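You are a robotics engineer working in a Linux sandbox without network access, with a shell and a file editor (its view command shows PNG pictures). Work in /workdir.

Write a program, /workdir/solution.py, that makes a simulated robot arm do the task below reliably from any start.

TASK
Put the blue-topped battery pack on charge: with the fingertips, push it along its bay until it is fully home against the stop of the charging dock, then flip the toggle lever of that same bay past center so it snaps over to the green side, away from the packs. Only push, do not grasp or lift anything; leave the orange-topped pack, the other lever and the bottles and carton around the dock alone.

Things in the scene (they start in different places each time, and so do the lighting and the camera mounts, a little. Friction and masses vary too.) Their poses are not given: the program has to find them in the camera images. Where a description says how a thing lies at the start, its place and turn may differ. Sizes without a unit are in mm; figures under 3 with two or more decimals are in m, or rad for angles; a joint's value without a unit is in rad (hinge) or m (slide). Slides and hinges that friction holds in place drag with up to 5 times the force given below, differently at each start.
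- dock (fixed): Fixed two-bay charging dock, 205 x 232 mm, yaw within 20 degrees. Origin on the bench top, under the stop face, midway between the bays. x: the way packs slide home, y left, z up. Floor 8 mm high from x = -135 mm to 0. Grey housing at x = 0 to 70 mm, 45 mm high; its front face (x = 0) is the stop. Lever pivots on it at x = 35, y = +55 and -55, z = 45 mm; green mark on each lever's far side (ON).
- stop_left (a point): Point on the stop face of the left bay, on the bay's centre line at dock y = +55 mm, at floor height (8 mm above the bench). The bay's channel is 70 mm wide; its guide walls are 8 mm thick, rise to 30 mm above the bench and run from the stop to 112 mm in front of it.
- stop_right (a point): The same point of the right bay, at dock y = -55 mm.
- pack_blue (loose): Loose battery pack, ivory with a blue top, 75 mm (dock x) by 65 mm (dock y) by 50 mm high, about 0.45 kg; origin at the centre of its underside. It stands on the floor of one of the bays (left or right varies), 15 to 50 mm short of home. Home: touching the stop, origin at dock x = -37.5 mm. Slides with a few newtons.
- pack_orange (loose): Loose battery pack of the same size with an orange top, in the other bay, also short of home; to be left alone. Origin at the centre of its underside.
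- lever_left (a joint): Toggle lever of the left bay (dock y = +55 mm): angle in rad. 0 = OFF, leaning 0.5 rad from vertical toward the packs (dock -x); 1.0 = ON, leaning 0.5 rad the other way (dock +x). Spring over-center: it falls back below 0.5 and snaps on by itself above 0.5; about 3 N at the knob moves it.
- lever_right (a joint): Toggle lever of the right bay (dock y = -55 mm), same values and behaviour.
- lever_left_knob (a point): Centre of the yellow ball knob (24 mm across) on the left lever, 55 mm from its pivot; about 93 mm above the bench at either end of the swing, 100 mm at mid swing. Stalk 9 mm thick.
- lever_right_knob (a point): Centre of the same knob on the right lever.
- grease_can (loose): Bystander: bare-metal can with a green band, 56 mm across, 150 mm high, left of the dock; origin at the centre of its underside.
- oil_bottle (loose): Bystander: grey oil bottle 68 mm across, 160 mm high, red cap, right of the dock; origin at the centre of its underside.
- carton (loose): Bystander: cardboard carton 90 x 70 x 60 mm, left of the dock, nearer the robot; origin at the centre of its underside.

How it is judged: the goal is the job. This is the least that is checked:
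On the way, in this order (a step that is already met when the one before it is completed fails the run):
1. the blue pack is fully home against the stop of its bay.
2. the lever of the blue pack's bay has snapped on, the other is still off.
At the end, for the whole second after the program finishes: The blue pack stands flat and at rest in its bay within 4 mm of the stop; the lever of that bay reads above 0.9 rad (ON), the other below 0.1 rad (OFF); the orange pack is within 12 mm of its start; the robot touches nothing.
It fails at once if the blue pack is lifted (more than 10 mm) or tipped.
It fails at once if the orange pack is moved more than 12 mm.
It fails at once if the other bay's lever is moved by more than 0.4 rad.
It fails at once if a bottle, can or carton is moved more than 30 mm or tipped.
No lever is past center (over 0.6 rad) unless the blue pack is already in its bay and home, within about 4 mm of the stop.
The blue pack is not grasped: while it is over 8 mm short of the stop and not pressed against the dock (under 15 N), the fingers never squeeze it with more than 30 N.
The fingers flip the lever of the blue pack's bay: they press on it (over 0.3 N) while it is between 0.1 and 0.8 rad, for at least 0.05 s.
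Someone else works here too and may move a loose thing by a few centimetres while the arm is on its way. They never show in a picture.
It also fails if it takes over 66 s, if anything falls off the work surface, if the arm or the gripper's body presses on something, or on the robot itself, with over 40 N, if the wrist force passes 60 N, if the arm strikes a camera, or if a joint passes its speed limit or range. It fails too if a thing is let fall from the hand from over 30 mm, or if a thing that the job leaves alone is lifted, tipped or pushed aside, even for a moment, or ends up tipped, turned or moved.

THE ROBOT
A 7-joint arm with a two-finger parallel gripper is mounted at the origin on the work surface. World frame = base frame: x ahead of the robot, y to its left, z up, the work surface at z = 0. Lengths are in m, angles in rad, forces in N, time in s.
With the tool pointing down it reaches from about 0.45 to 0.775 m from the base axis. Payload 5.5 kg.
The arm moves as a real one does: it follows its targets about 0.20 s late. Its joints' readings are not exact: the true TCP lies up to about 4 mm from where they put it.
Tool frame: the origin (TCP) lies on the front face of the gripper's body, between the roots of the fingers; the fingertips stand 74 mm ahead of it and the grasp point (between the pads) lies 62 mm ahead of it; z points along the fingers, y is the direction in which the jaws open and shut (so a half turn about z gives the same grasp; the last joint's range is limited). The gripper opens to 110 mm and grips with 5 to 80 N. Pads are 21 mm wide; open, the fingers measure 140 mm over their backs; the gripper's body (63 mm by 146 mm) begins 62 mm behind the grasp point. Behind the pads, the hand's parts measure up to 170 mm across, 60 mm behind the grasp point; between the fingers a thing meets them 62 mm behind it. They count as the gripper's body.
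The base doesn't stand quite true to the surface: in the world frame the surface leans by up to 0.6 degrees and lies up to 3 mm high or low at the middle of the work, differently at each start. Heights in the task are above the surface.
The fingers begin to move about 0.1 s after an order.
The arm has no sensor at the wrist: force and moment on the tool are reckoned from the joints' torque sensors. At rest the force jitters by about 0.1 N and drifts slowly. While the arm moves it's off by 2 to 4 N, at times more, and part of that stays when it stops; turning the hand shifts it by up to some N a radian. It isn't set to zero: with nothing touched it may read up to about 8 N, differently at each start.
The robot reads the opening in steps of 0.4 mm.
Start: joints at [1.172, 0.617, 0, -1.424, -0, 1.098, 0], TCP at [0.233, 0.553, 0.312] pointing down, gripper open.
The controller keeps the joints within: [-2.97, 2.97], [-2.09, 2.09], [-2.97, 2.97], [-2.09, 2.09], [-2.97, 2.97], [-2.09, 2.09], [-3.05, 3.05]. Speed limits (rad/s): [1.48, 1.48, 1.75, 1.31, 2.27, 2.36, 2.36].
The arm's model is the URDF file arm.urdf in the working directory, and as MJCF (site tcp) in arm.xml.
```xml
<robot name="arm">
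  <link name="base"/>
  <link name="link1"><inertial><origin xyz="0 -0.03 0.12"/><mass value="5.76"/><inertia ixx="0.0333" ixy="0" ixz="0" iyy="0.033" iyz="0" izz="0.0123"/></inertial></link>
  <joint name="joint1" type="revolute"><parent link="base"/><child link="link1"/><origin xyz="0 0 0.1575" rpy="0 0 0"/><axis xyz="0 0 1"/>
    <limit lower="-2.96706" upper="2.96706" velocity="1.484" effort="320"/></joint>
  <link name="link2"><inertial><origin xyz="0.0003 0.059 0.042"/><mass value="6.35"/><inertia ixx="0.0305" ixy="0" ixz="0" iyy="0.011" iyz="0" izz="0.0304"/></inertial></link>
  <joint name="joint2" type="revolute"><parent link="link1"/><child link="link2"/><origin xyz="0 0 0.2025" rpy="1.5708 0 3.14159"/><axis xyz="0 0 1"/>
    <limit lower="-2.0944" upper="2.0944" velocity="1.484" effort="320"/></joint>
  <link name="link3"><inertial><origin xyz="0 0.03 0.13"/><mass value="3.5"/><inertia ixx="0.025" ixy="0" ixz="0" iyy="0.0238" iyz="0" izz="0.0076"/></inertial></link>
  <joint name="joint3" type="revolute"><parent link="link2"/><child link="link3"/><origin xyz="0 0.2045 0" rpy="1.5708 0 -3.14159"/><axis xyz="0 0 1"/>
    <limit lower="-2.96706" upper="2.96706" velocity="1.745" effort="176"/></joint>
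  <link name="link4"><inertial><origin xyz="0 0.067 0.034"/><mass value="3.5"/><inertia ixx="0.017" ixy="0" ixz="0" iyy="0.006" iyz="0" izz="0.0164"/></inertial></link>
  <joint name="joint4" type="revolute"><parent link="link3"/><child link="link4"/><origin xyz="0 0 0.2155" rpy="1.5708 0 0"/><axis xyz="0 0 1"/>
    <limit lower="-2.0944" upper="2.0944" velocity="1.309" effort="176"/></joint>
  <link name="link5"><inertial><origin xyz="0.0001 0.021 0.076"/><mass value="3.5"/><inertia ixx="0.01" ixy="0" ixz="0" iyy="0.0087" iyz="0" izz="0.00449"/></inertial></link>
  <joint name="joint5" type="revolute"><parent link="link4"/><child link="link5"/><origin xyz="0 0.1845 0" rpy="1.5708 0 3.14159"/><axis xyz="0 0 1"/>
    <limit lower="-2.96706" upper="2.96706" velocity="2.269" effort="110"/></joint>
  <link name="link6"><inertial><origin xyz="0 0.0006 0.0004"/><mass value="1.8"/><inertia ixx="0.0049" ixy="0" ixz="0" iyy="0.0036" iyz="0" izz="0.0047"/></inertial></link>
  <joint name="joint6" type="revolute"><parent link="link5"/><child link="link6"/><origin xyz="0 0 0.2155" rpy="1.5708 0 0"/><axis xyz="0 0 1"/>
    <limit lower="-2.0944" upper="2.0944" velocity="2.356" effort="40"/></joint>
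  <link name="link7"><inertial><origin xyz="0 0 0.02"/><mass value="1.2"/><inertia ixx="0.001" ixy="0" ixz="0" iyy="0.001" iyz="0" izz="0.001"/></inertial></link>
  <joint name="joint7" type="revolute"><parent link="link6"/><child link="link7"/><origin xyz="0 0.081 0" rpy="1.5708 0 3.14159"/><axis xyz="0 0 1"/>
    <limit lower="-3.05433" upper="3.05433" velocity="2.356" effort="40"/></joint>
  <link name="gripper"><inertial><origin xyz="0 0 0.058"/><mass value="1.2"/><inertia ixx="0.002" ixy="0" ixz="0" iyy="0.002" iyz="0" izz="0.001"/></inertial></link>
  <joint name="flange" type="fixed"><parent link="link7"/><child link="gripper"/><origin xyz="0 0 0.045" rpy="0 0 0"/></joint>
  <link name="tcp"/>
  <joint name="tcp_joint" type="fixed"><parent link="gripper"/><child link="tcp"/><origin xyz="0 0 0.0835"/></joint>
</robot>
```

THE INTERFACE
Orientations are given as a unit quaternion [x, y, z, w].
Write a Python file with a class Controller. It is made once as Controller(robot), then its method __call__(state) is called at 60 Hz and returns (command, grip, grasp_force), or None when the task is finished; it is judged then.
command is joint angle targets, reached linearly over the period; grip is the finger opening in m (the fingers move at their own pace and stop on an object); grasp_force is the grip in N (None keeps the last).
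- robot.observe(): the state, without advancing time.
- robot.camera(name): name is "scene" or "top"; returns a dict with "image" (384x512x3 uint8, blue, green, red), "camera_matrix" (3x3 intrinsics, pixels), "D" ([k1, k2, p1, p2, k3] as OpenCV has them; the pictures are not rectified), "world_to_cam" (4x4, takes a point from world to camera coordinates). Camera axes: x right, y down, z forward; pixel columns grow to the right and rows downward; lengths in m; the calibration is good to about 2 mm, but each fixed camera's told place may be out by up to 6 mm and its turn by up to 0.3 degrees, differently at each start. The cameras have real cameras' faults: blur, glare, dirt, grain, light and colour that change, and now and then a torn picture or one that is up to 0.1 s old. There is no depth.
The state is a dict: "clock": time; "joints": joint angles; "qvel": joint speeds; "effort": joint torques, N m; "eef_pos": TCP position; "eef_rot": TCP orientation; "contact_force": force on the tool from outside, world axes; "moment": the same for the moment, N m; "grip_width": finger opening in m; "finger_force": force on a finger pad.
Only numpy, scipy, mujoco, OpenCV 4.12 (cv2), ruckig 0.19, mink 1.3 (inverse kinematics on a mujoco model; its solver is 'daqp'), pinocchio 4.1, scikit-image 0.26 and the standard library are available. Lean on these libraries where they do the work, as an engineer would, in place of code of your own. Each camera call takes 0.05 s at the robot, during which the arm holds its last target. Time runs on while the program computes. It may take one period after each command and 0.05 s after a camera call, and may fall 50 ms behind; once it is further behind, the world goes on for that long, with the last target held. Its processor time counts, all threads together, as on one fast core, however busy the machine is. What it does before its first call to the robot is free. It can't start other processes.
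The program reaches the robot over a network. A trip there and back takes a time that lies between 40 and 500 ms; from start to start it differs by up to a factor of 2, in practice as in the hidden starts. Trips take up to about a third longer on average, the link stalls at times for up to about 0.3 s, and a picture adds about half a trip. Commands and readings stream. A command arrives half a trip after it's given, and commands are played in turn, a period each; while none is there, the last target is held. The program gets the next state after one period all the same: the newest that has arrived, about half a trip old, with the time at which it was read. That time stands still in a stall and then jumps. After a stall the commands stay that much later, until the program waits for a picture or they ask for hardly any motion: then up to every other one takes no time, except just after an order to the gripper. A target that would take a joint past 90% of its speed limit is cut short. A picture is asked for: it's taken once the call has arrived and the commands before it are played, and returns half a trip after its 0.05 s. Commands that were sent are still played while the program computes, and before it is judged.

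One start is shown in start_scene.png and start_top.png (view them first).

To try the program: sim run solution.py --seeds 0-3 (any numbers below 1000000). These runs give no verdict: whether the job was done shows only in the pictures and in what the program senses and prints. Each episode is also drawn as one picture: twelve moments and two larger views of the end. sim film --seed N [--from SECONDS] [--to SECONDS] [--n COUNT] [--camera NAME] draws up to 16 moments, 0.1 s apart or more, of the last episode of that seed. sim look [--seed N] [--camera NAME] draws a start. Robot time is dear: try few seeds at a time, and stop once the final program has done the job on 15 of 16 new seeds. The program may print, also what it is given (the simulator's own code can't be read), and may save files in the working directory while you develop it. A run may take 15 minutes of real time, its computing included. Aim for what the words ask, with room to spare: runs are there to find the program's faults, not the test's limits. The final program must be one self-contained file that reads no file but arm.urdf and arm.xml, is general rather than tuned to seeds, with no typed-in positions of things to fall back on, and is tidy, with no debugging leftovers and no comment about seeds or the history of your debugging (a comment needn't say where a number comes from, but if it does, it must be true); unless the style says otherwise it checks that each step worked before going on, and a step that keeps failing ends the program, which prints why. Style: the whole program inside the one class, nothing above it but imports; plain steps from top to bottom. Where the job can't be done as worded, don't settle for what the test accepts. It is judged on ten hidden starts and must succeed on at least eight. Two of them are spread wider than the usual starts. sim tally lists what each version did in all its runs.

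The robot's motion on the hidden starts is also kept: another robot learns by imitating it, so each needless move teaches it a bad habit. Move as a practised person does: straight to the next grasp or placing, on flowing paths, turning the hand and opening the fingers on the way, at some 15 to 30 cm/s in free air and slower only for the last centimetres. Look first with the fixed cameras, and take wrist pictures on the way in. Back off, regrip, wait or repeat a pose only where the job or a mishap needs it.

View /workdir/start_scene.png

View /workdir/start_top.png

```bash
cd /workdir; ls -la; cat arm.xml; sim --help; nproc
```

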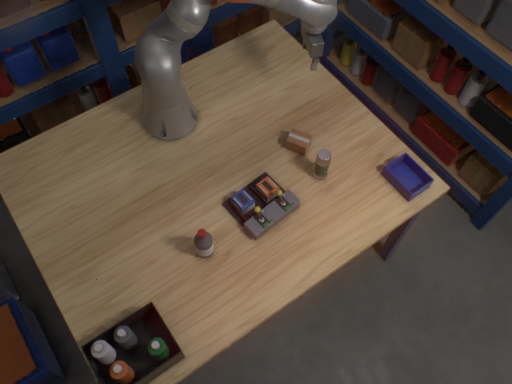

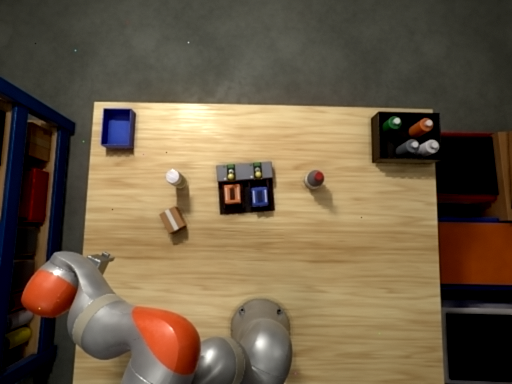

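```text
total 468
drwxr-xr-x  3 agent agent   4096 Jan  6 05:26 .
drwxr-xr-x 23 root  root    4096 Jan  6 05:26 ..
-rw-r--r--  1 agent agent   3287 Jan  1  1970 arm.urdf
-rw-r--r--  1 agent agent   2241 Jan  1  1970 arm.xml
drwxr-xr-x  2 agent agent   4096 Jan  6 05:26 pics
-rw-r--r--  1 agent agent 241773 Jan  1  1970 start_scene.png
-rw-r--r--  1 agent agent 210826 Jan  1  1970 start_top.png
<mujoco model="arm">
  <compiler angle="radian" eulerseq="XYZ"/>
  <worldbody>
    <body name="link1" pos="0 0 0.1575" euler="0 0 0">
      <joint name="joint1" axis="0 0 1" range="-2.96706 2.96706" armature="6.61"/>
      <inertial pos="0 -0.03 0.12" mass="5.76" fullinertia="0.0333 0.033 0.0123 0 0 0"/>
      <body name="link2" pos="0 0 0.2025" euler="1.5708 0 3.14159">
        <joint name="joint2" axis="0 0 1" range="-2.0944 2.0944" armature="6.61"/>
        <inertial pos="0.0003 0.059 0.042" mass="6.35" fullinertia="0.0305 0.011 0.0304 0 0 0"/>
        <body name="link3" pos="0 0.2045 0" euler="1.5708 0 -3.14159">
          <joint name="joint3" axis="0 0 1" range="-2.96706 2.96706" armature="3.13"/>
          <inertial pos="0 0.03 0.13" mass="3.5" fullinertia="0.025 0.0238 0.0076 0 0 0"/>
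          <body name="link4" pos="0 0 0.2155" euler="1.5708 0 0">
            <joint name="joint4" axis="0 0 1" range="-2.0944 2.0944" armature="3.13"/>
            <inertial pos="0 0.067 0.034" mass="3.5" fullinertia="0.017 0.006 0.0164 0 0 0"/>
            <body name="link5" pos="0 0.1845 0" euler="1.5708 0 3.14159">
              <joint name="joint5" axis="0 0 1" range="-2.96706 2.96706" armature="1.76"/>
              <inertial pos="0.0001 0.021 0.076" mass="3.5" fullinertia="0.01 0.0087 0.00449 0 0 0"/>
              <body name="link6" pos="0 0 0.2155" euler="1.5708 0 0">
                <joint name="joint6" axis="0 0 1" range="-2.0944 2.0944" armature="0.514"/>
                <inertial pos="0 0.0006 0.0004" mass="1.8" fullinertia="0.0049 0.0036 0.0047 0 0 0"/>
                <body name="link7" pos="0 0.081 0" euler="1.5708 0 3.14159">
                  <joint name="joint7" axis="0 0 1" range="-3.05433 3.05433" armature="0.504"/>
                  <inertial pos="0 0 0.02" mass="1.2" fullinertia="0.001 0.001 0.001 0 0 0"/>
                  <body name="gripper" pos="0 0 0.045" euler="0 0 0">
                    <inertial pos="0 0 0.058" mass="1.2" diaginertia="0.002 0.002 0.001"/>
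                    <site name="tcp" pos="0 0 0.0835"/>
                  </body>
                </body>
              </body>
            </body>
          </body>
        </body>
      </body>
    </body>
  </worldbody>
</mujoco>usage: sim [-h] {run,look,film,tally} ...

positional arguments:
  {run,look,film,tally}

options:
  -h, --help            show this help message and exit
4
```

```bash
cd /workdir; for c in run look film tally; do sim $c -h; done; ls pics; sim look --seed 1; ls pics; python -c "import matplotlib; print('mpl')"
```

```text
usage: sim run [-h] [--seeds SEEDS] [--film] program

positional arguments:
  program

options:
  -h, --help     show this help message and exit
  --seeds SEEDS
  --film
usage: sim look [-h] [--seed SEED] [--camera CAMERA]

options:
  -h, --help       show this help message and exit
  --seed SEED
  --camera CAMERA
usage: sim film [-h] [--seed SEED] [--from START] [--to STOP] [--n N]
                [--camera CAMERA]

options:
  -h, --help       show this help message and exit
  --seed SEED
  --from START
  --to STOP
  --n N
  --camera CAMERA
usage: sim tally [-h] [program]

positional arguments:
  program

options:
  -h, --help  show this help message and exit
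picture: /workdir/pics/look_1.png
look_1.png
Traceback (most recent call last):
  File "<string>", line 1, in <module>
    import matplotlib; print('mpl')
    ^^^^^^^^^^^^^^^^^
ModuleNotFoundError: No module named 'matplotlib'
```

View /workdir/pics/look_1.png

```bash
cd /workdir; mkdir -p data; cat > grab.py <<'E'
import pickle, time, os, numpy as np
class Controller:
    def __init__(s, robot):
        out=[]
        st=robot.observe()
        for i in range(3):
            for n in ("top","scene"):
                c=robot.camera(n); c['name']=n; c['t']=robot.observe()['clock']; out.append(c)
        k=len(os.listdir('data'))
        pickle.dump((st,out),open('data/g_%d.pkl'%time.time_ns(),'wb'))
        print([round(c['t'],2) for c in out]); print(st)
        for c in out[:2]: print({k:v for k,v in c.items() if k!='image'})
    def __call__(s, st): return None
E
sim run grab.py --seeds 0-7 | cut -c1-400; ls data
```

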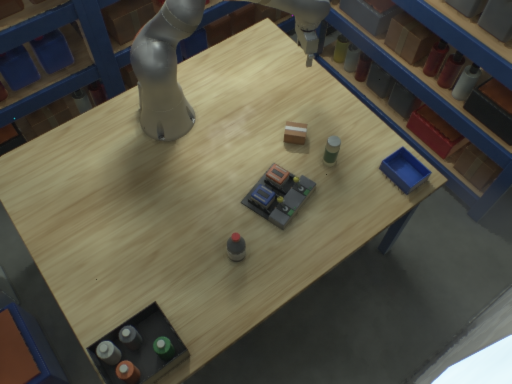

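```text
seed 0: ran (2.31 s)
  peaks (forces smoothed over 0.04 s; joint_speed as a share of its limit): {'wrist_N': 0.02, 'joint_speed': 0.0}
  printed:
    [0.12, 0.27, 0.49, 0.63, 0.82, 0.97]
    {'clock': 0.0, 'joints': array([ 1.17199874e+00,  6.17299401e-01,  2.43449242e-06, -1.42439898e+00,
           -5.43882843e-08,  1.09829615e+00,  2.54440196e-06]), 'qvel': array([-0.00395396, -0.00187052, -0.00308745, -0.00027491,  0.0020017 ,
            0.00614343,  0.00059837]), 'effort': array([  0.38893452, -62.30908538,  -0.12709503,  24.54109355,
            -0.42405057,   0.94614543,   0.168303  ]), 'eef_pos': array([0.23294997, 0.55283405, 0.31151087]), 'eef_rot': array([-5.53031893e-01,  8.33159701e-01,  4.42475968e-04,  6.65369875e-04]), 'contact_force': array([ 2.29193429,  2.39080215, -3.87610001]), 'moment': array([ 0.51840827, -0.24366964,  0.15536451]), 'finger_force': 0.0, 'grip_width': 0.11062999999999999}
    {'camera_matrix': array([[350.67733333,   0.        , 255.5       ],
           [  0.        , 350.67733333, 191.5       ],
           [  0.        ,   0.        ,   1.        ]]), 'D': array([-0.05,  0.06,  0.  ,  0.  ,  0.  ]), 'world_to_cam': array([[-0.00733799, -0.99996393, -0.0042771 ,  0.03523135],
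           [-0.99336221,  0.00778042, -0.11476495,  0.54996568],
           [ 0.11479409,  0.00340657, -0.99338347,  1.41950249],
           [ 0.        ,  0.        ,  0.        ,  1.        ]]), 'name': 'top', 't': 0.125}
    {'camera_matrix': array([[487.06133333,   0.        , 249.81466667],
           [  0.        , 486.64533333, 186.84933333],
           [  0.        ,   0.        ,   1.        ]]), 'D': array([0., 0., 0., 0., 0.]), 'world_to_cam': array([[ 0.58307897,  0.81238977,  0.0064636 , -0.34844363],
           [ 0.70789303, -0.50414225, -0.49469996, -0.30826794],
           [-0.39863061,  0.29302468, -0.8690398 ,  2.16366831],
           [ 0.        ,  0.        ,  0.        ,  1.        ]]), 'name': 'scene', 't': 0.2667}
seed 1: ran (2.38 s)
  peaks (forces smoothed over 0.04 s; joint_speed as a share of its limit): {'wrist_N': 0.03, 'joint_speed': 0.0}
  printed:
    [0.14, 0.32, 0.5, 0.68, 0.86, 1.03]
    {'clock': 0.0, 'joints': array([ 1.17200025e+00,  6.17300964e-01,  2.58382400e-07, -1.42440063e+00,
            4.58016325e-07,  1.09830043e+00, -7.06310873e-07]), 'qvel': array([-3.42580549e-03, -5.21338142e-06,  4.47164876e-03,  3.25078099e-03,
            2.26985715e-03,  3.33543290e-03,  1.73696537e-03]), 'effort': array([  0.10267775, -60.64683486,  -0.22964962,  26.29286328,
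            -0.37865888,  -0.49347109,   0.19477284]), 'eef_pos': array([0.23294945, 0.55283251, 0.31150935]), 'eef_rot': array([-5.53033043e-01,  8.33158941e-01,  4.40065906e-04,  6.62467727e-04]), 'contact_force': array([-0.20046942, -3.71538664, -1.03825398]), 'moment': array([-0.02931451, -0.05561824,  0.18624054]), 'finger_force': 0.0, 'grip_width': 0.11062999999999999}
    {'camera_matrix': array([[350.67733333,   0.        , 255.5       ],
           [  0.        , 350.67733333, 191.5       ],
           [  0.        ,   0.        ,   1.        ]]), 'D': array([-0.05,  0.06,  0.  ,  0.  ,  0.  ]), 'world_to_cam': array([[-2.04113797e-02, -9.99789428e-01, -2.11540883e-03,
             5.62410738e-02],
           [-9.93369208e-01,  2.05196560e-02, -1.13121880e-01,
             5.42877864e-01],
           [ 1.13141467e-01, -2.07591647e-04, -9.93578867e-01,
             1.44142176e+00],
           [ 0.00000000e+00,  0.00000000e+00,  0.00000000e+00,
             1.00000000e+00]]), 'name': 'top', 't': 0.1417}
    {'camera_matrix': array([[487.06133333,   0.        , 249.81466667],
           [  0.        , 486.64533333, 186.84933333],
           [  0.        ,   0.        ,   1.        ]]), 'D': array([0., 0., 0., 0., 0.]), 'world_to_cam': array([[ 5.98569291e-01,  8.01070436e-01, -9.80362887e-04,
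            -3.60839813e-01],
           [ 6.88555435e-01, -5.15121429e-01, -5.10432489e-01,
            -3.01822833e-01],
           [-4.09397382e-01,  3.04854179e-01, -8.59917271e-01,
             2.14212664e+00],
           [ 0.00000000e+00,  0.00000000e+00,  0.00000000e+00,
             1.00000000e+00]]), 'name': 'scene', 't': 0.3167}
seed 2: ran (2.38 s)
  peaks (forces smoothed over 0.04 s; joint_speed as a share of its limit): {'wrist_N': 0.04, 'joint_speed': 0.0}
  printed:
    [0.22, 0.39, 0.56, 0.72, 0.88, 1.05]
    {'clock': 0.0, 'joints': array([ 1.17200247e+00,  6.17300949e-01,  1.27800044e-06, -1.42439925e+00,
           -1.29338881e-06,  1.09830164e+00,  3.55335636e-07]), 'qvel': array([ 0.0024519 ,  0.00111974,  0.00231874, -0.00333028,  0.00190783,
            0.00114933,  0.00042669]), 'effort': array([-1.58641992e-01, -6.27488430e+01, -4.32684262e-01,  2.60786131e+01,
           -3.83933416e-01, -6.22029123e-02,  2.13896236e-02]), 'eef_pos': array([0.23294815, 0.55283337, 0.31150985]), 'eef_rot': array([-5.53034203e-01,  8.33158171e-01,  4.39716016e-04,  6.62814593e-04]), 'contact_force': array([-0.18937052, -0.23501046, -3.70856634]), 'moment': array([-0.12508943, -0.25418643,  0.02093327]), 'finger_force': 0.0, 'grip_width': 0.11062999999999999}
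    {'camera_matrix': array([[350.67733333,   0.        , 255.5       ],
           [  0.        , 350.67733333, 191.5       ],
           [  0.        ,   0.        ,   1.        ]]), 'D': array([-0.05,  0.06,  0.  ,  0.  ,  0.  ]), 'world_to_cam': array([[ 0.01208305, -0.99981263,  0.01512331,  0.02345799],
           [-0.99264999, -0.0138151 , -0.1202295 ,  0.55172616],
           [ 0.1204159 , -0.01355942, -0.99263092,  1.44320183],
           [ 0.        ,  0.        ,  0.        ,  1.        ]]), 'name': 'top', 't': 0.2167}
    {'camera_matrix': array([[487.06133333,   0.        , 249.81466667],
           [  0.        , 486.64533333, 186.84933333],
           [  0.        ,   0.        ,   1.        ]]), 'D': array([0., 0., 0., 0., 0.]), 'world_to_cam': array([[ 0.58612113,  0.81020794, -0.00501163, -0.3469923 ],
           [ 0.70379543, -0.51218518, -0.49227872, -0.3280788 ],
           [-0.40141501,  0.2850078 , -0.8704232 ,  2.15487797],
           [ 0.        ,  0.        ,  0.        ,  1.        ]]), 'name': 'scene', 't': 0.3917}
seed 3: ran (2.29 s)
  peaks (forces smoothed over 0.04 s; joint_speed as a share of its limit): {'wrist_N': 0.03, 'joint_speed': 0.0}
  printed:
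    [0.13, 0.28, 0.47, 0.62, 0.79, 0.95]
    {'clock': 0.0, 'joints': array([ 1.17200088e+00,  6.17300600e-01, -2.07459799e-07, -1.42439944e+00,
            2.47265803e-06,  1.09829967e+00,  9.37457714e-07]), 'qvel': array([ 2.40245463e-04,  2.00909513e-03, -6.30966651e-04, -2.04260011e-03,
           -2.05308420e-05, -2.34812245e-03, -1.51028679e-05]), 'effort': array([ 1.08896993e+00, -5.93249543e+01,  2.43306442e-01,  2.34620912e+01,
           -4.32518904e-01,  1.98180966e-01,  4.23209498e-02]), 'eef_pos': array([0.23294923, 0.5528333 , 0.31150999]), 'eef_rot': array([-5.53032080e-01,  8.33159579e-01,  4.41342805e-04,  6.63011296e-04]), 'contact_force': array([1.56510807, 0.94608659, 2.00637001]), 'moment': array([-0.00743145, -0.05594539,  0.02620151]), 'finger_force': 0.0, 'grip_width': 0.11062999999999999}
    {'camera_matrix': array([[350.67733333,   0.        , 255.5       ],
           [  0.        , 350.67733333, 191.5       ],
           [  0.        ,   0.        ,   1.        ]]), 'D': array([-0.05,  0.06,  0.  ,  0.  ,  0.  ]), 'world_to_cam': array([[ 0.02340136, -0.999693  , -0.0081412 ,  0.04410381],
           [-0.99430548, -0.02242682, -0.10418085,  0.52990637],
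           [ 0.10396628,  0.01053281, -0.99452505,  1.4464957 ],
           [ 0.        ,  0.        ,  0.        ,  1.        ]]), 'name': 'top', 't': 0.1333}
    {'camera_matrix': array([[487.06133333,   0.        , 249.81466667],
           [  0.        , 486.64533333, 186.84933333],
           [  0.        ,   0.        ,   1.        ]]), 'D': array([0., 0., 0., 0., 0.]), 'world_to_cam': array([[ 0.58284171,  0.81257281,  0.00457968, -0.34168337],
           [ 0.7119659 , -0.50794573, -0.48486667, -0.33990547],
           [-0.39166324,  0.28586109, -0.87457609,  2.15465936],
           [ 0.        ,  0.        ,  0.        ,  1.        ]]), 'name': 'scene', 't': 0.2833}
seed 4: ran (2.35 s)
  peaks (forces smoothed over 0.04 s; joint_speed as a share of its limit): {'wrist_N': 0.04, 'joint_speed': 0.0}
  printed:
    [0.15, 0.33, 0.49, 0.63, 0.83, 1.02]
    {'clock': 0.0, 'joints': array([ 1.17200069e+00,  6.17300883e-01,  8.30942447e-07, -1.42439825e+00,
            8.11579032e-07,  1.09829928e+00, -2.55346011e-06]), 'qvel': array([-1.32445584e-03, -1.55861959e-03, -1.50493108e-03,  1.31436324e-03,
            1.09598266e-03, -6.82277073e-05,  1.11262857e-04]), 'effort': array([ -3.05598203, -61.16934369,  -3.1397801 ,  26.66596041,
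            -1.50366051,  -0.94508637,   0.29676753]), 'eef_pos': array([0.23294933, 0.55283383, 0.31151024]), 'eef_rot': array([-5.53034123e-01,  8.33158222e-01,  4.41332734e-04,  6.63792528e-04]), 'contact_force': array([-4.9752726 , -1.282486  , -1.00695289]), 'moment': array([-0.24599127,  0.73797017,  0.30931286]), 'finger_force': 0.0, 'grip_width': 0.11062999999999999}
    {'camera_matrix': array([[350.67733333,   0.        , 255.5       ],
           [  0.        , 350.67733333, 191.5       ],
           [  0.        ,   0.        ,   1.        ]]), 'D': array([-0.05,  0.06,  0.  ,  0.  ,  0.  ]), 'world_to_cam': array([[ 0.01316865, -0.9998427 , -0.01188092,  0.04771215],
           [-0.99269875, -0.01164796, -0.12005628,  0.55375248],
           [ 0.11989901,  0.01337515, -0.99269599,  1.44097497],
           [ 0.        ,  0.        ,  0.        ,  1.        ]]), 'name': 'top', 't': 0.15}
    {'camera_matrix': array([[487.06133333,   0.        , 249.81466667],
           [  0.        , 486.64533333, 186.84933333],
           [  0.        ,   0.        ,   1.        ]]), 'D': array([0., 0., 0., 0., 0.]), 'world_to_cam': array([[ 0.57932265,  0.81498472, -0.01360798, -0.34535741],
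           [ 0.69815404, -0.50475282, -0.50774554, -0.28322212],
           [-0.42067352,  0.28464803, -0.86139961,  2.16574942],
           [ 0.        ,  0.        ,  0.        ,  1.        ]]), 'name': 'scene', 't': 0.325}
seed 5: ran (2.9 s)
  peaks (forces smoothed over 0.04 s; joint_speed as a share of its limit): {'wrist_N': 0.02, 'joint_speed': 0.0}
  printed:
    [0.12, 0.53, 0.76, 1.0, 1.26, 1.52]
    {'clock': 0.0, 'joints': array([ 1.17200098e+00,  6.17299239e-01,  4.98080601e-07, -1.42440194e+00,
            1.06377089e-06,  1.09829726e+00, -3.13281087e-06]), 'qvel': array([-1.95183112e-03, -3.36521603e-03,  1.17959309e-03,  1.36814110e-05,
            1.86587618e-03, -4.56738925e-03, -2.37977056e-03]), 'effort': array([  0.68863567, -61.78135507,   0.17752362,  26.4855779 ,
            -0.72317621,  -1.14971376,  -0.47437157]), 'eef_pos': array([0.23294892, 0.55283299, 0.31150992]), 'eef_rot': array([-5.53034324e-01,  8.33158089e-01,  4.41341481e-04,  6.63777200e-04]), 'contact_force': array([-0.29083367, -2.50718172, -0.79320927]), 'moment': array([-0.80256705,  0.24938301, -0.4870522 ]), 'finger_force': 0.0, 'grip_width': 0.11062999999999999}
    {'camera_matrix': array([[350.67733333,   0.        , 255.5       ],
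           [  0.        , 350.67733333, 191.5       ],
           [  0.        ,   0.        ,   1.        ]]), 'D': array([-0.05,  0.06,  0.  ,  0.  ,  0.  ]), 'world_to_cam': array([[-0.01609143, -0.99985878,  0.00484693,  0.04196133],
           [-0.99377015,  0.0154584 , -0.11037176,  0.53751033],
           [ 0.11028125, -0.00659278, -0.99387855,  1.43106858],
           [ 0.        ,  0.        ,  0.        ,  1.        ]]), 'name': 'top', 't': 0.1167}
    {'camera_matrix': array([[487.06133333,   0.        , 249.81466667],
           [  0.        , 486.64533333, 186.84933333],
           [  0.        ,   0.        ,   1.        ]]), 'D': array([0., 0., 0., 0., 0.]), 'world_to_cam': array([[ 0.57955974,  0.81480137,  0.01446535, -0.34534122],
           [ 0.71188254, -0.49755538, -0.49564292, -0.33088462],
           [-0.39665321,  0.29755231, -0.86840593,  2.15465397],
           [ 0.        ,  0.        ,  0.        ,  1.        ]]), 'name': 'scene', 't': 0.5333}
seed 6: ran (2.8 s)
  peaks (forces smoothed over 0.04 s; joint_speed as a share of its limit): {'wrist_N': 0.03, 'joint_speed': 0.0}
  printed:
    [0.17, 0.41, 0.63, 0.85, 1.22, 1.45]
    {'clock': 0.0, 'joints': array([ 1.17199851e+00,  6.17299027e-01,  4.27017394e-07, -1.42440007e+00,
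           -1.90814691e-06,  1.09830160e+00, -2.65564794e-07]), 'qvel': array([ 0.00036223, -0.00203858, -0.00129995,  0.00103604,  0.00087743,
           -0.00142801,  0.00039002]), 'effort': array([ -1.30468317, -59.66841218,  -1.54709446,  23.13785492,
            -1.27643894,   0.91347357,  -0.25773588]), 'eef_pos': array([0.23295077, 0.55283203, 0.31151071]), 'eef_rot': array([-5.53032638e-01,  8.33159209e-01,  4.39598128e-04,  6.63581241e-04]), 'contact_force': array([-0.4162852 ,  3.82085376,  0.25879848]), 'moment': array([ 0.60345615,  0.08406867, -0.25817271]), 'finger_force': 0.0, 'grip_width': 0.11062999999999999}
    {'camera_matrix': array([[350.67733333,   0.        , 255.5       ],
           [  0.        , 350.67733333, 191.5       ],
           [  0.        ,   0.        ,   1.        ]]), 'D': array([-0.05,  0.06,  0.  ,  0.  ,  0.  ]), 'world_to_cam': array([[ 1.04651451e-02, -9.99945051e-01, -6.13293347e-04,
             2.38543061e-02],
           [-9.95449396e-01, -1.03599963e-02, -9.47268168e-02,
             5.53544890e-01],
           [ 9.47152579e-02,  1.60183237e-03, -9.95503116e-01,
             1.44187399e+00],
           [ 0.00000000e+00,  0.00000000e+00,  0.00000000e+00,
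             1.00000000e+00]]), 'name': 'top', 't': 0.1667}
    {'camera_matrix': array([[487.06133333,   0.        , 249.81466667],
           [  0.        , 486.64533333, 186.84933333],
           [  0.        ,   0.        ,   1.        ]]), 'D': array([0., 0., 0., 0., 0.]), 'world_to_cam': array([[ 5.92873685e-01,  8.05294492e-01,  1.25494489e-03,
            -3.63119393e-01],
           [ 6.97437204e-01, -5.12686697e-01, -5.00733160e-01,
            -3.04107409e-01],
           [-4.02594262e-01,  2.97746759e-01, -8.65600790e-01,
             2.16203349e+00],
           [ 0.00000000e+00,  0.00000000e+00,  0.00000000e+00,
             1.00000000e+00]]), 'name': 'scene', 't': 0.4083}
seed 7: ran (2.35 s)
  peaks (forces smoothed over 0.04 s; joint_speed as a share of its limit): {'wrist_N': 0.02, 'joint_speed': 0.0}
  printed:
    [0.14, 0.3, 0.47, 0.67, 0.83, 1.01]
    {'clock': 0.0, 'joints': array([ 1.17199917e+00,  6.17300990e-01,  4.83263778e-08, -1.42440251e+00,
            7.99313459e-07,  1.09829795e+00, -4.01278090e-07]), 'qvel': array([ 0.00019215,  0.00046831,  0.00334298, -0.00222563,  0.00146917,
            0.00184559, -0.00144896]), 'effort': array([ 1.18060550e+00, -6.07331196e+01,  5.07351578e-01,  2.54598682e+01,
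           -2.36500473e-01, -4.99478000e-01,  1.64344949e-02]), 'eef_pos': array([0.23295001, 0.55283204, 0.31150866]), 'eef_rot': array([-5.53032329e-01,  8.33159414e-01,  4.40299925e-04,  6.62656022e-04]), 'contact_force': array([ 0.92906942, -2.5635922 ,  0.04427609]), 'moment': array([-0.30180245, -0.10561821,  0.01139944]), 'finger_force': 0.0, 'grip_width': 0.11062999999999999}
    {'camera_matrix': array([[350.67733333,   0.        , 255.5       ],
           [  0.        , 350.67733333, 191.5       ],
           [  0.        ,   0.        ,   1.        ]]), 'D': array([-0.05,  0.06,  0.  ,  0.  ,  0.  ]), 'world_to_cam': array([[ 0.02885243, -0.99941492, -0.01836741,  0.0405201 ],
           [-0.99092808, -0.02618486, -0.13181763,  0.54906106],
           [ 0.13125955,  0.02200404, -0.9911038 ,  1.41516466],
           [ 0.        ,  0.        ,  0.        ,  1.        ]]), 'name': 'top', 't': 0.1417}
    {'camera_matrix': array([[487.06133333,   0.        , 249.81466667],
           [  0.        , 486.64533333, 186.84933333],
           [  0.        ,   0.        ,   1.        ]]), 'D': array([0., 0., 0., 0., 0.]), 'world_to_cam': array([[ 0.6163625 ,  0.7874409 , -0.00583918, -0.35753194],
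           [ 0.68228494, -0.53772555, -0.49531656, -0.30936921],
           [-0.39317239,  0.30131057, -0.86869293,  2.12765937],
           [ 0.        ,  0.        ,  0.        ,  1.        ]]), 'name': 'scene', 't': 0.3}
8 run
g_1799213376193801838.pkl
g_1799213376258346165.pkl
g_1799213376505616211.pkl
g_1799213376527683107.pkl
g_1799213380452048574.pkl
g_1799213380604412423.pkl
g_1799213380681537468.pkl
g_1799213380974638818.pkl
```

```bash
cd /workdir; cat > zoom.py <<'E'
import pickle,glob,cv2,numpy as np
def proj(c,P):
    T=c['world_to_cam']; return cv2.projectPoints(np.atleast_2d(P).astype(float),cv2.Rodrigues(T[:3,:3])[0],T[:3,3],c['camera_matrix'],c['D'])[0].reshape(-1,2)
for ci,n in enumerate(('top','scene')):
    tiles=[]
    for f in sorted(glob.glob('data/g_*')):
        st,o=pickle.load(open(f,'rb')); c=o[ci]
        u,v=proj(c,[0.6,0.03,0.03])[0].astype(int)
        tiles.append(cv2.resize(c['image'][v-55:v+55,u-55:u+55],None,fx=4.5,fy=4.5,interpolation=cv2.INTER_CUBIC))
    cv2.imwrite(f'z_{n}.png',np.vstack([np.hstack(tiles[:4]),np.hstack(tiles[4:8])]))
E
python zoom.py
```

View /workdir/z_top.png

View /workdir/z_scene.png

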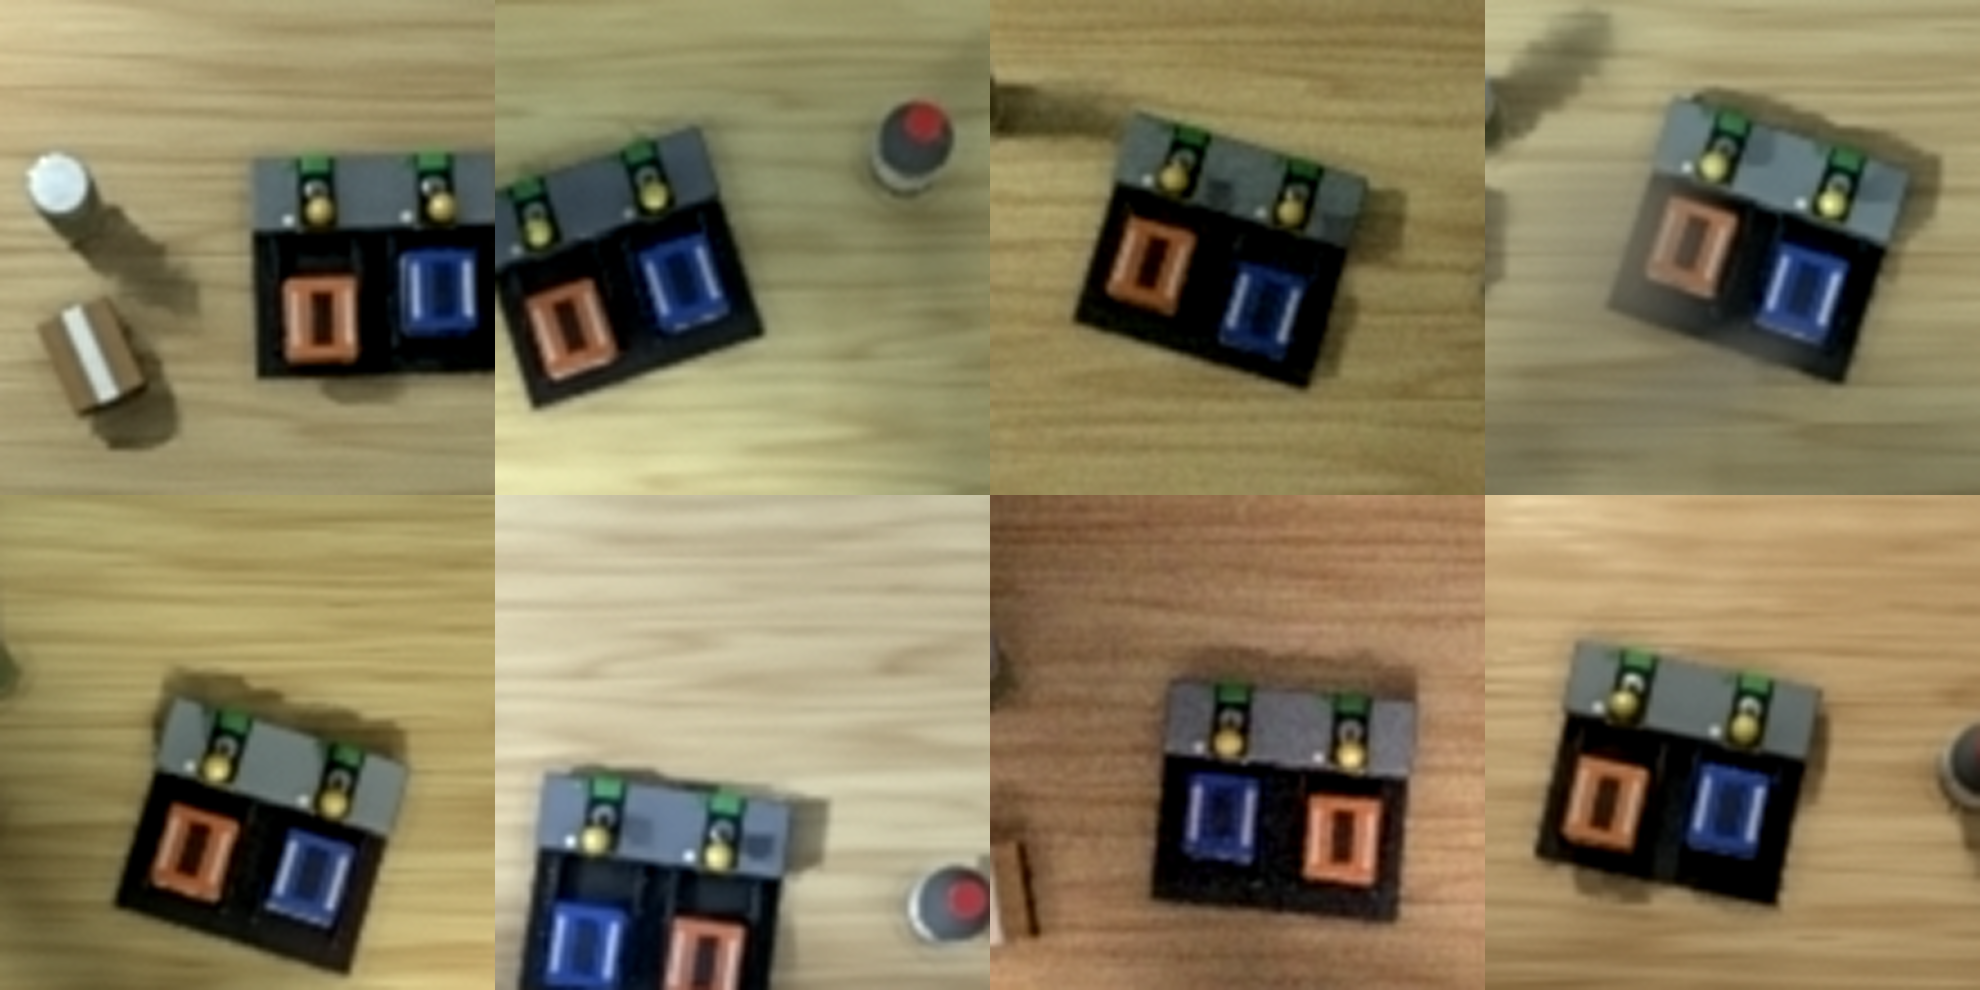

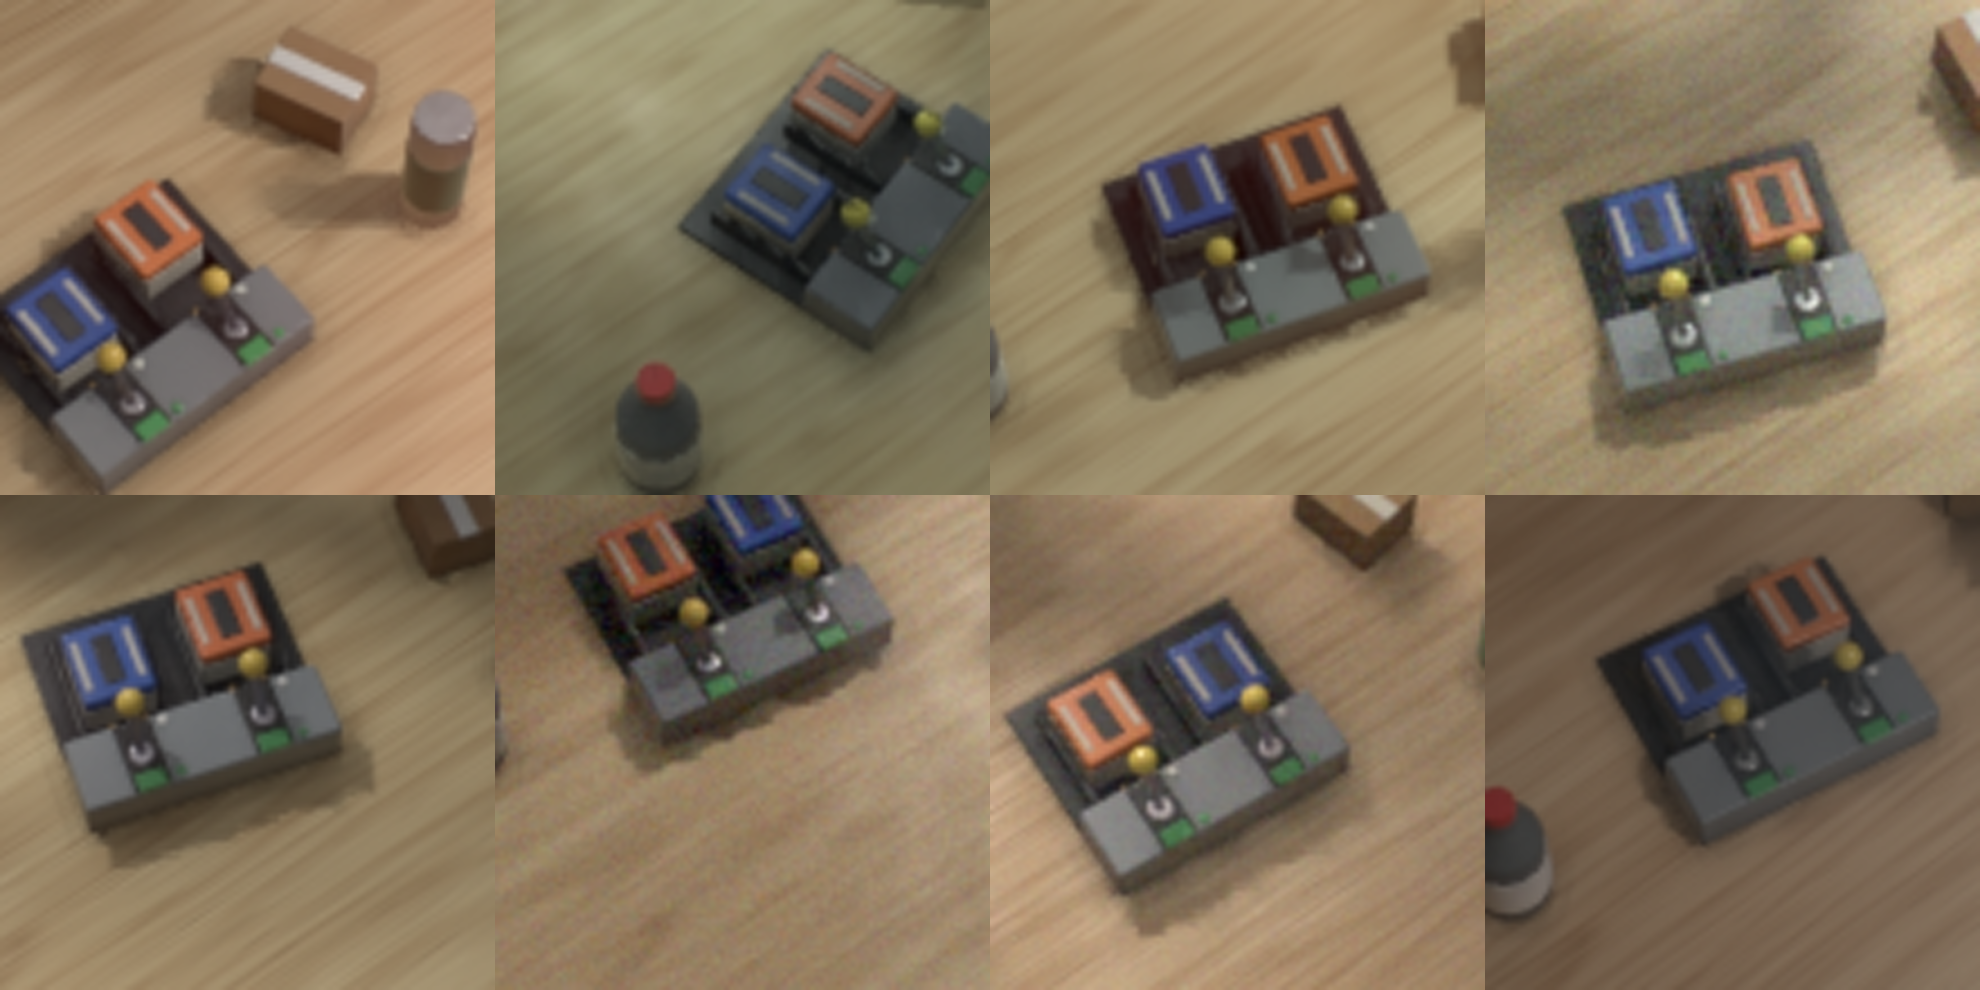

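```bash
cd /workdir; cat > tear.py <<'E'
import pickle,glob,cv2,numpy as np
for k,f in enumerate(sorted(glob.glob('data/g_*'))):
    st,o=pickle.load(open(f,'rb'))
    for ci in (0,1):
        g=[cv2.GaussianBlur(cv2.cvtColor(o[ci+2*j]['image'],cv2.COLOR_BGR2GRAY).astype(np.float32),(0,0),1) for j in range(3)]
        print(k,ci,[round(float(x.mean()),1) for x in g],[[tuple(np.round(cv2.phaseCorrelate(g[0][r:r+64].copy(),g[j][r:r+64].copy())[0],1).tolist())[0] for r in range(0,384,64)] for j in (1,2)])
E
python tear.py; sim look --seed 1 --camera foo; python - <<'E'
import pickle,glob,cv2,numpy as np
t=[]
for f in sorted(glob.glob('/workdir/data/g_*'))[:4]:
    st,o=pickle.load(open(f,'rb'))
    t.append(np.vstack([cv2.resize(o[1]['image'][10:80,280:350],None,fx=6,fy=6,interpolation=cv2.INTER_CUBIC),cv2.resize(o[0]['image'][230:300,65:135],None,fx=6,fy=6,interpolation=cv2.INTER_CUBIC)]))
cv2.imwrite('/workdir/z.png',np.hstack(t))
E
```

View /workdir/z.png

```text
0 0 [81.8, 81.8, 81.7] [[0.0, 0.0, -0.0, 0.0, 0.0, 0.0], [0.1, -0.0, 0.0, 0.0, 0.0, 0.0]]
0 1 [93.1, 92.9, 93.1] [[0.0, -0.0, -0.0, -0.0, -0.0, 0.0], [-0.0, -0.0, -0.0, 0.0, -0.0, 0.0]]
1 0 [108.1, 108.1, 108.1] [[0.0, -0.0, -0.0, 0.0, -0.0, -0.0], [0.0, -0.0, 0.0, 0.0, -0.0, 0.0]]
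1 1 [84.7, 84.7, 84.8] [[-0.0, -0.0, 0.0, -0.0, -0.0, -0.0], [-0.0, -0.0, -0.0, -0.0, -0.0, -0.0]]
2 0 [62.2, 61.7, 62.1] [[0.0, 0.0, 0.0, 0.0, -0.0, -0.0], [0.0, -0.0, -0.0, 0.0, -0.0, -0.0]]
2 1 [83.6, 83.5, 83.7] [[0.0, -0.0, -0.0, -0.0, -0.0, 0.0], [0.0, 0.0, -0.0, -0.0, 0.0, 0.0]]
3 0 [91.7, 91.7, 91.7] [[0.0, -0.0, 0.0, -0.0, -0.0, 0.0], [0.0, 0.0, -0.0, -0.0, -0.0, 0.0]]
3 1 [100.2, 100.2, 101.4] [[0.0, -0.0, -0.0, 0.0, -0.0, 0.1], [0.0, -0.0, -0.0, -0.0, 0.1, -0.0]]
4 0 [84.3, 84.3, 83.3] [[0.0, 0.0, 0.0, -0.0, -0.0, 0.0], [0.0, -0.0, -0.0, -0.0, -0.0, -0.0]]
4 1 [86.6, 86.0, 86.0] [[-0.0, -0.0, 0.0, -0.0, 0.0, -0.0], [0.0, -0.0, 0.0, -0.0, 0.0, -0.0]]
5 0 [109.1, 109.1, 109.1] [[0.0, -0.0, 0.0, -0.0, 0.0, -0.0], [0.0, -0.0, 0.0, -0.0, -0.0, -0.0]]
5 1 [78.1, 77.9, 77.9] [[0.0, -0.0, 0.1, -0.0, 0.0, 0.0], [0.0, 0.0, 0.0, 0.0, -0.0, 0.0]]
6 0 [88.8, 89.3, 89.6] [[-0.0, 0.0, 0.0, 0.0, -0.0, 0.0], [-0.0, 0.0, 0.0, 0.0, -0.0, -0.0]]
6 1 [106.5, 106.6, 106.6] [[-0.0, -0.0, -0.0, 0.0, -0.0, 0.0], [-0.0, -0.0, -0.0, 0.0, -0.0, 0.0]]
7 0 [82.2, 82.3, 82.4] [[-0.0, 0.0, -0.0, -0.0, 0.0, -0.0], [0.0, -0.0, -0.0, -0.0, -0.0, -0.0]]
7 1 [63.2, 63.3, 63.3] [[-0.0, -0.0, 0.0, -0.0, -0.0, -0.0], [-0.0, 0.0, -0.0, 0.0, -0.0, -0.0]]
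refused: cameras: scene, top
```

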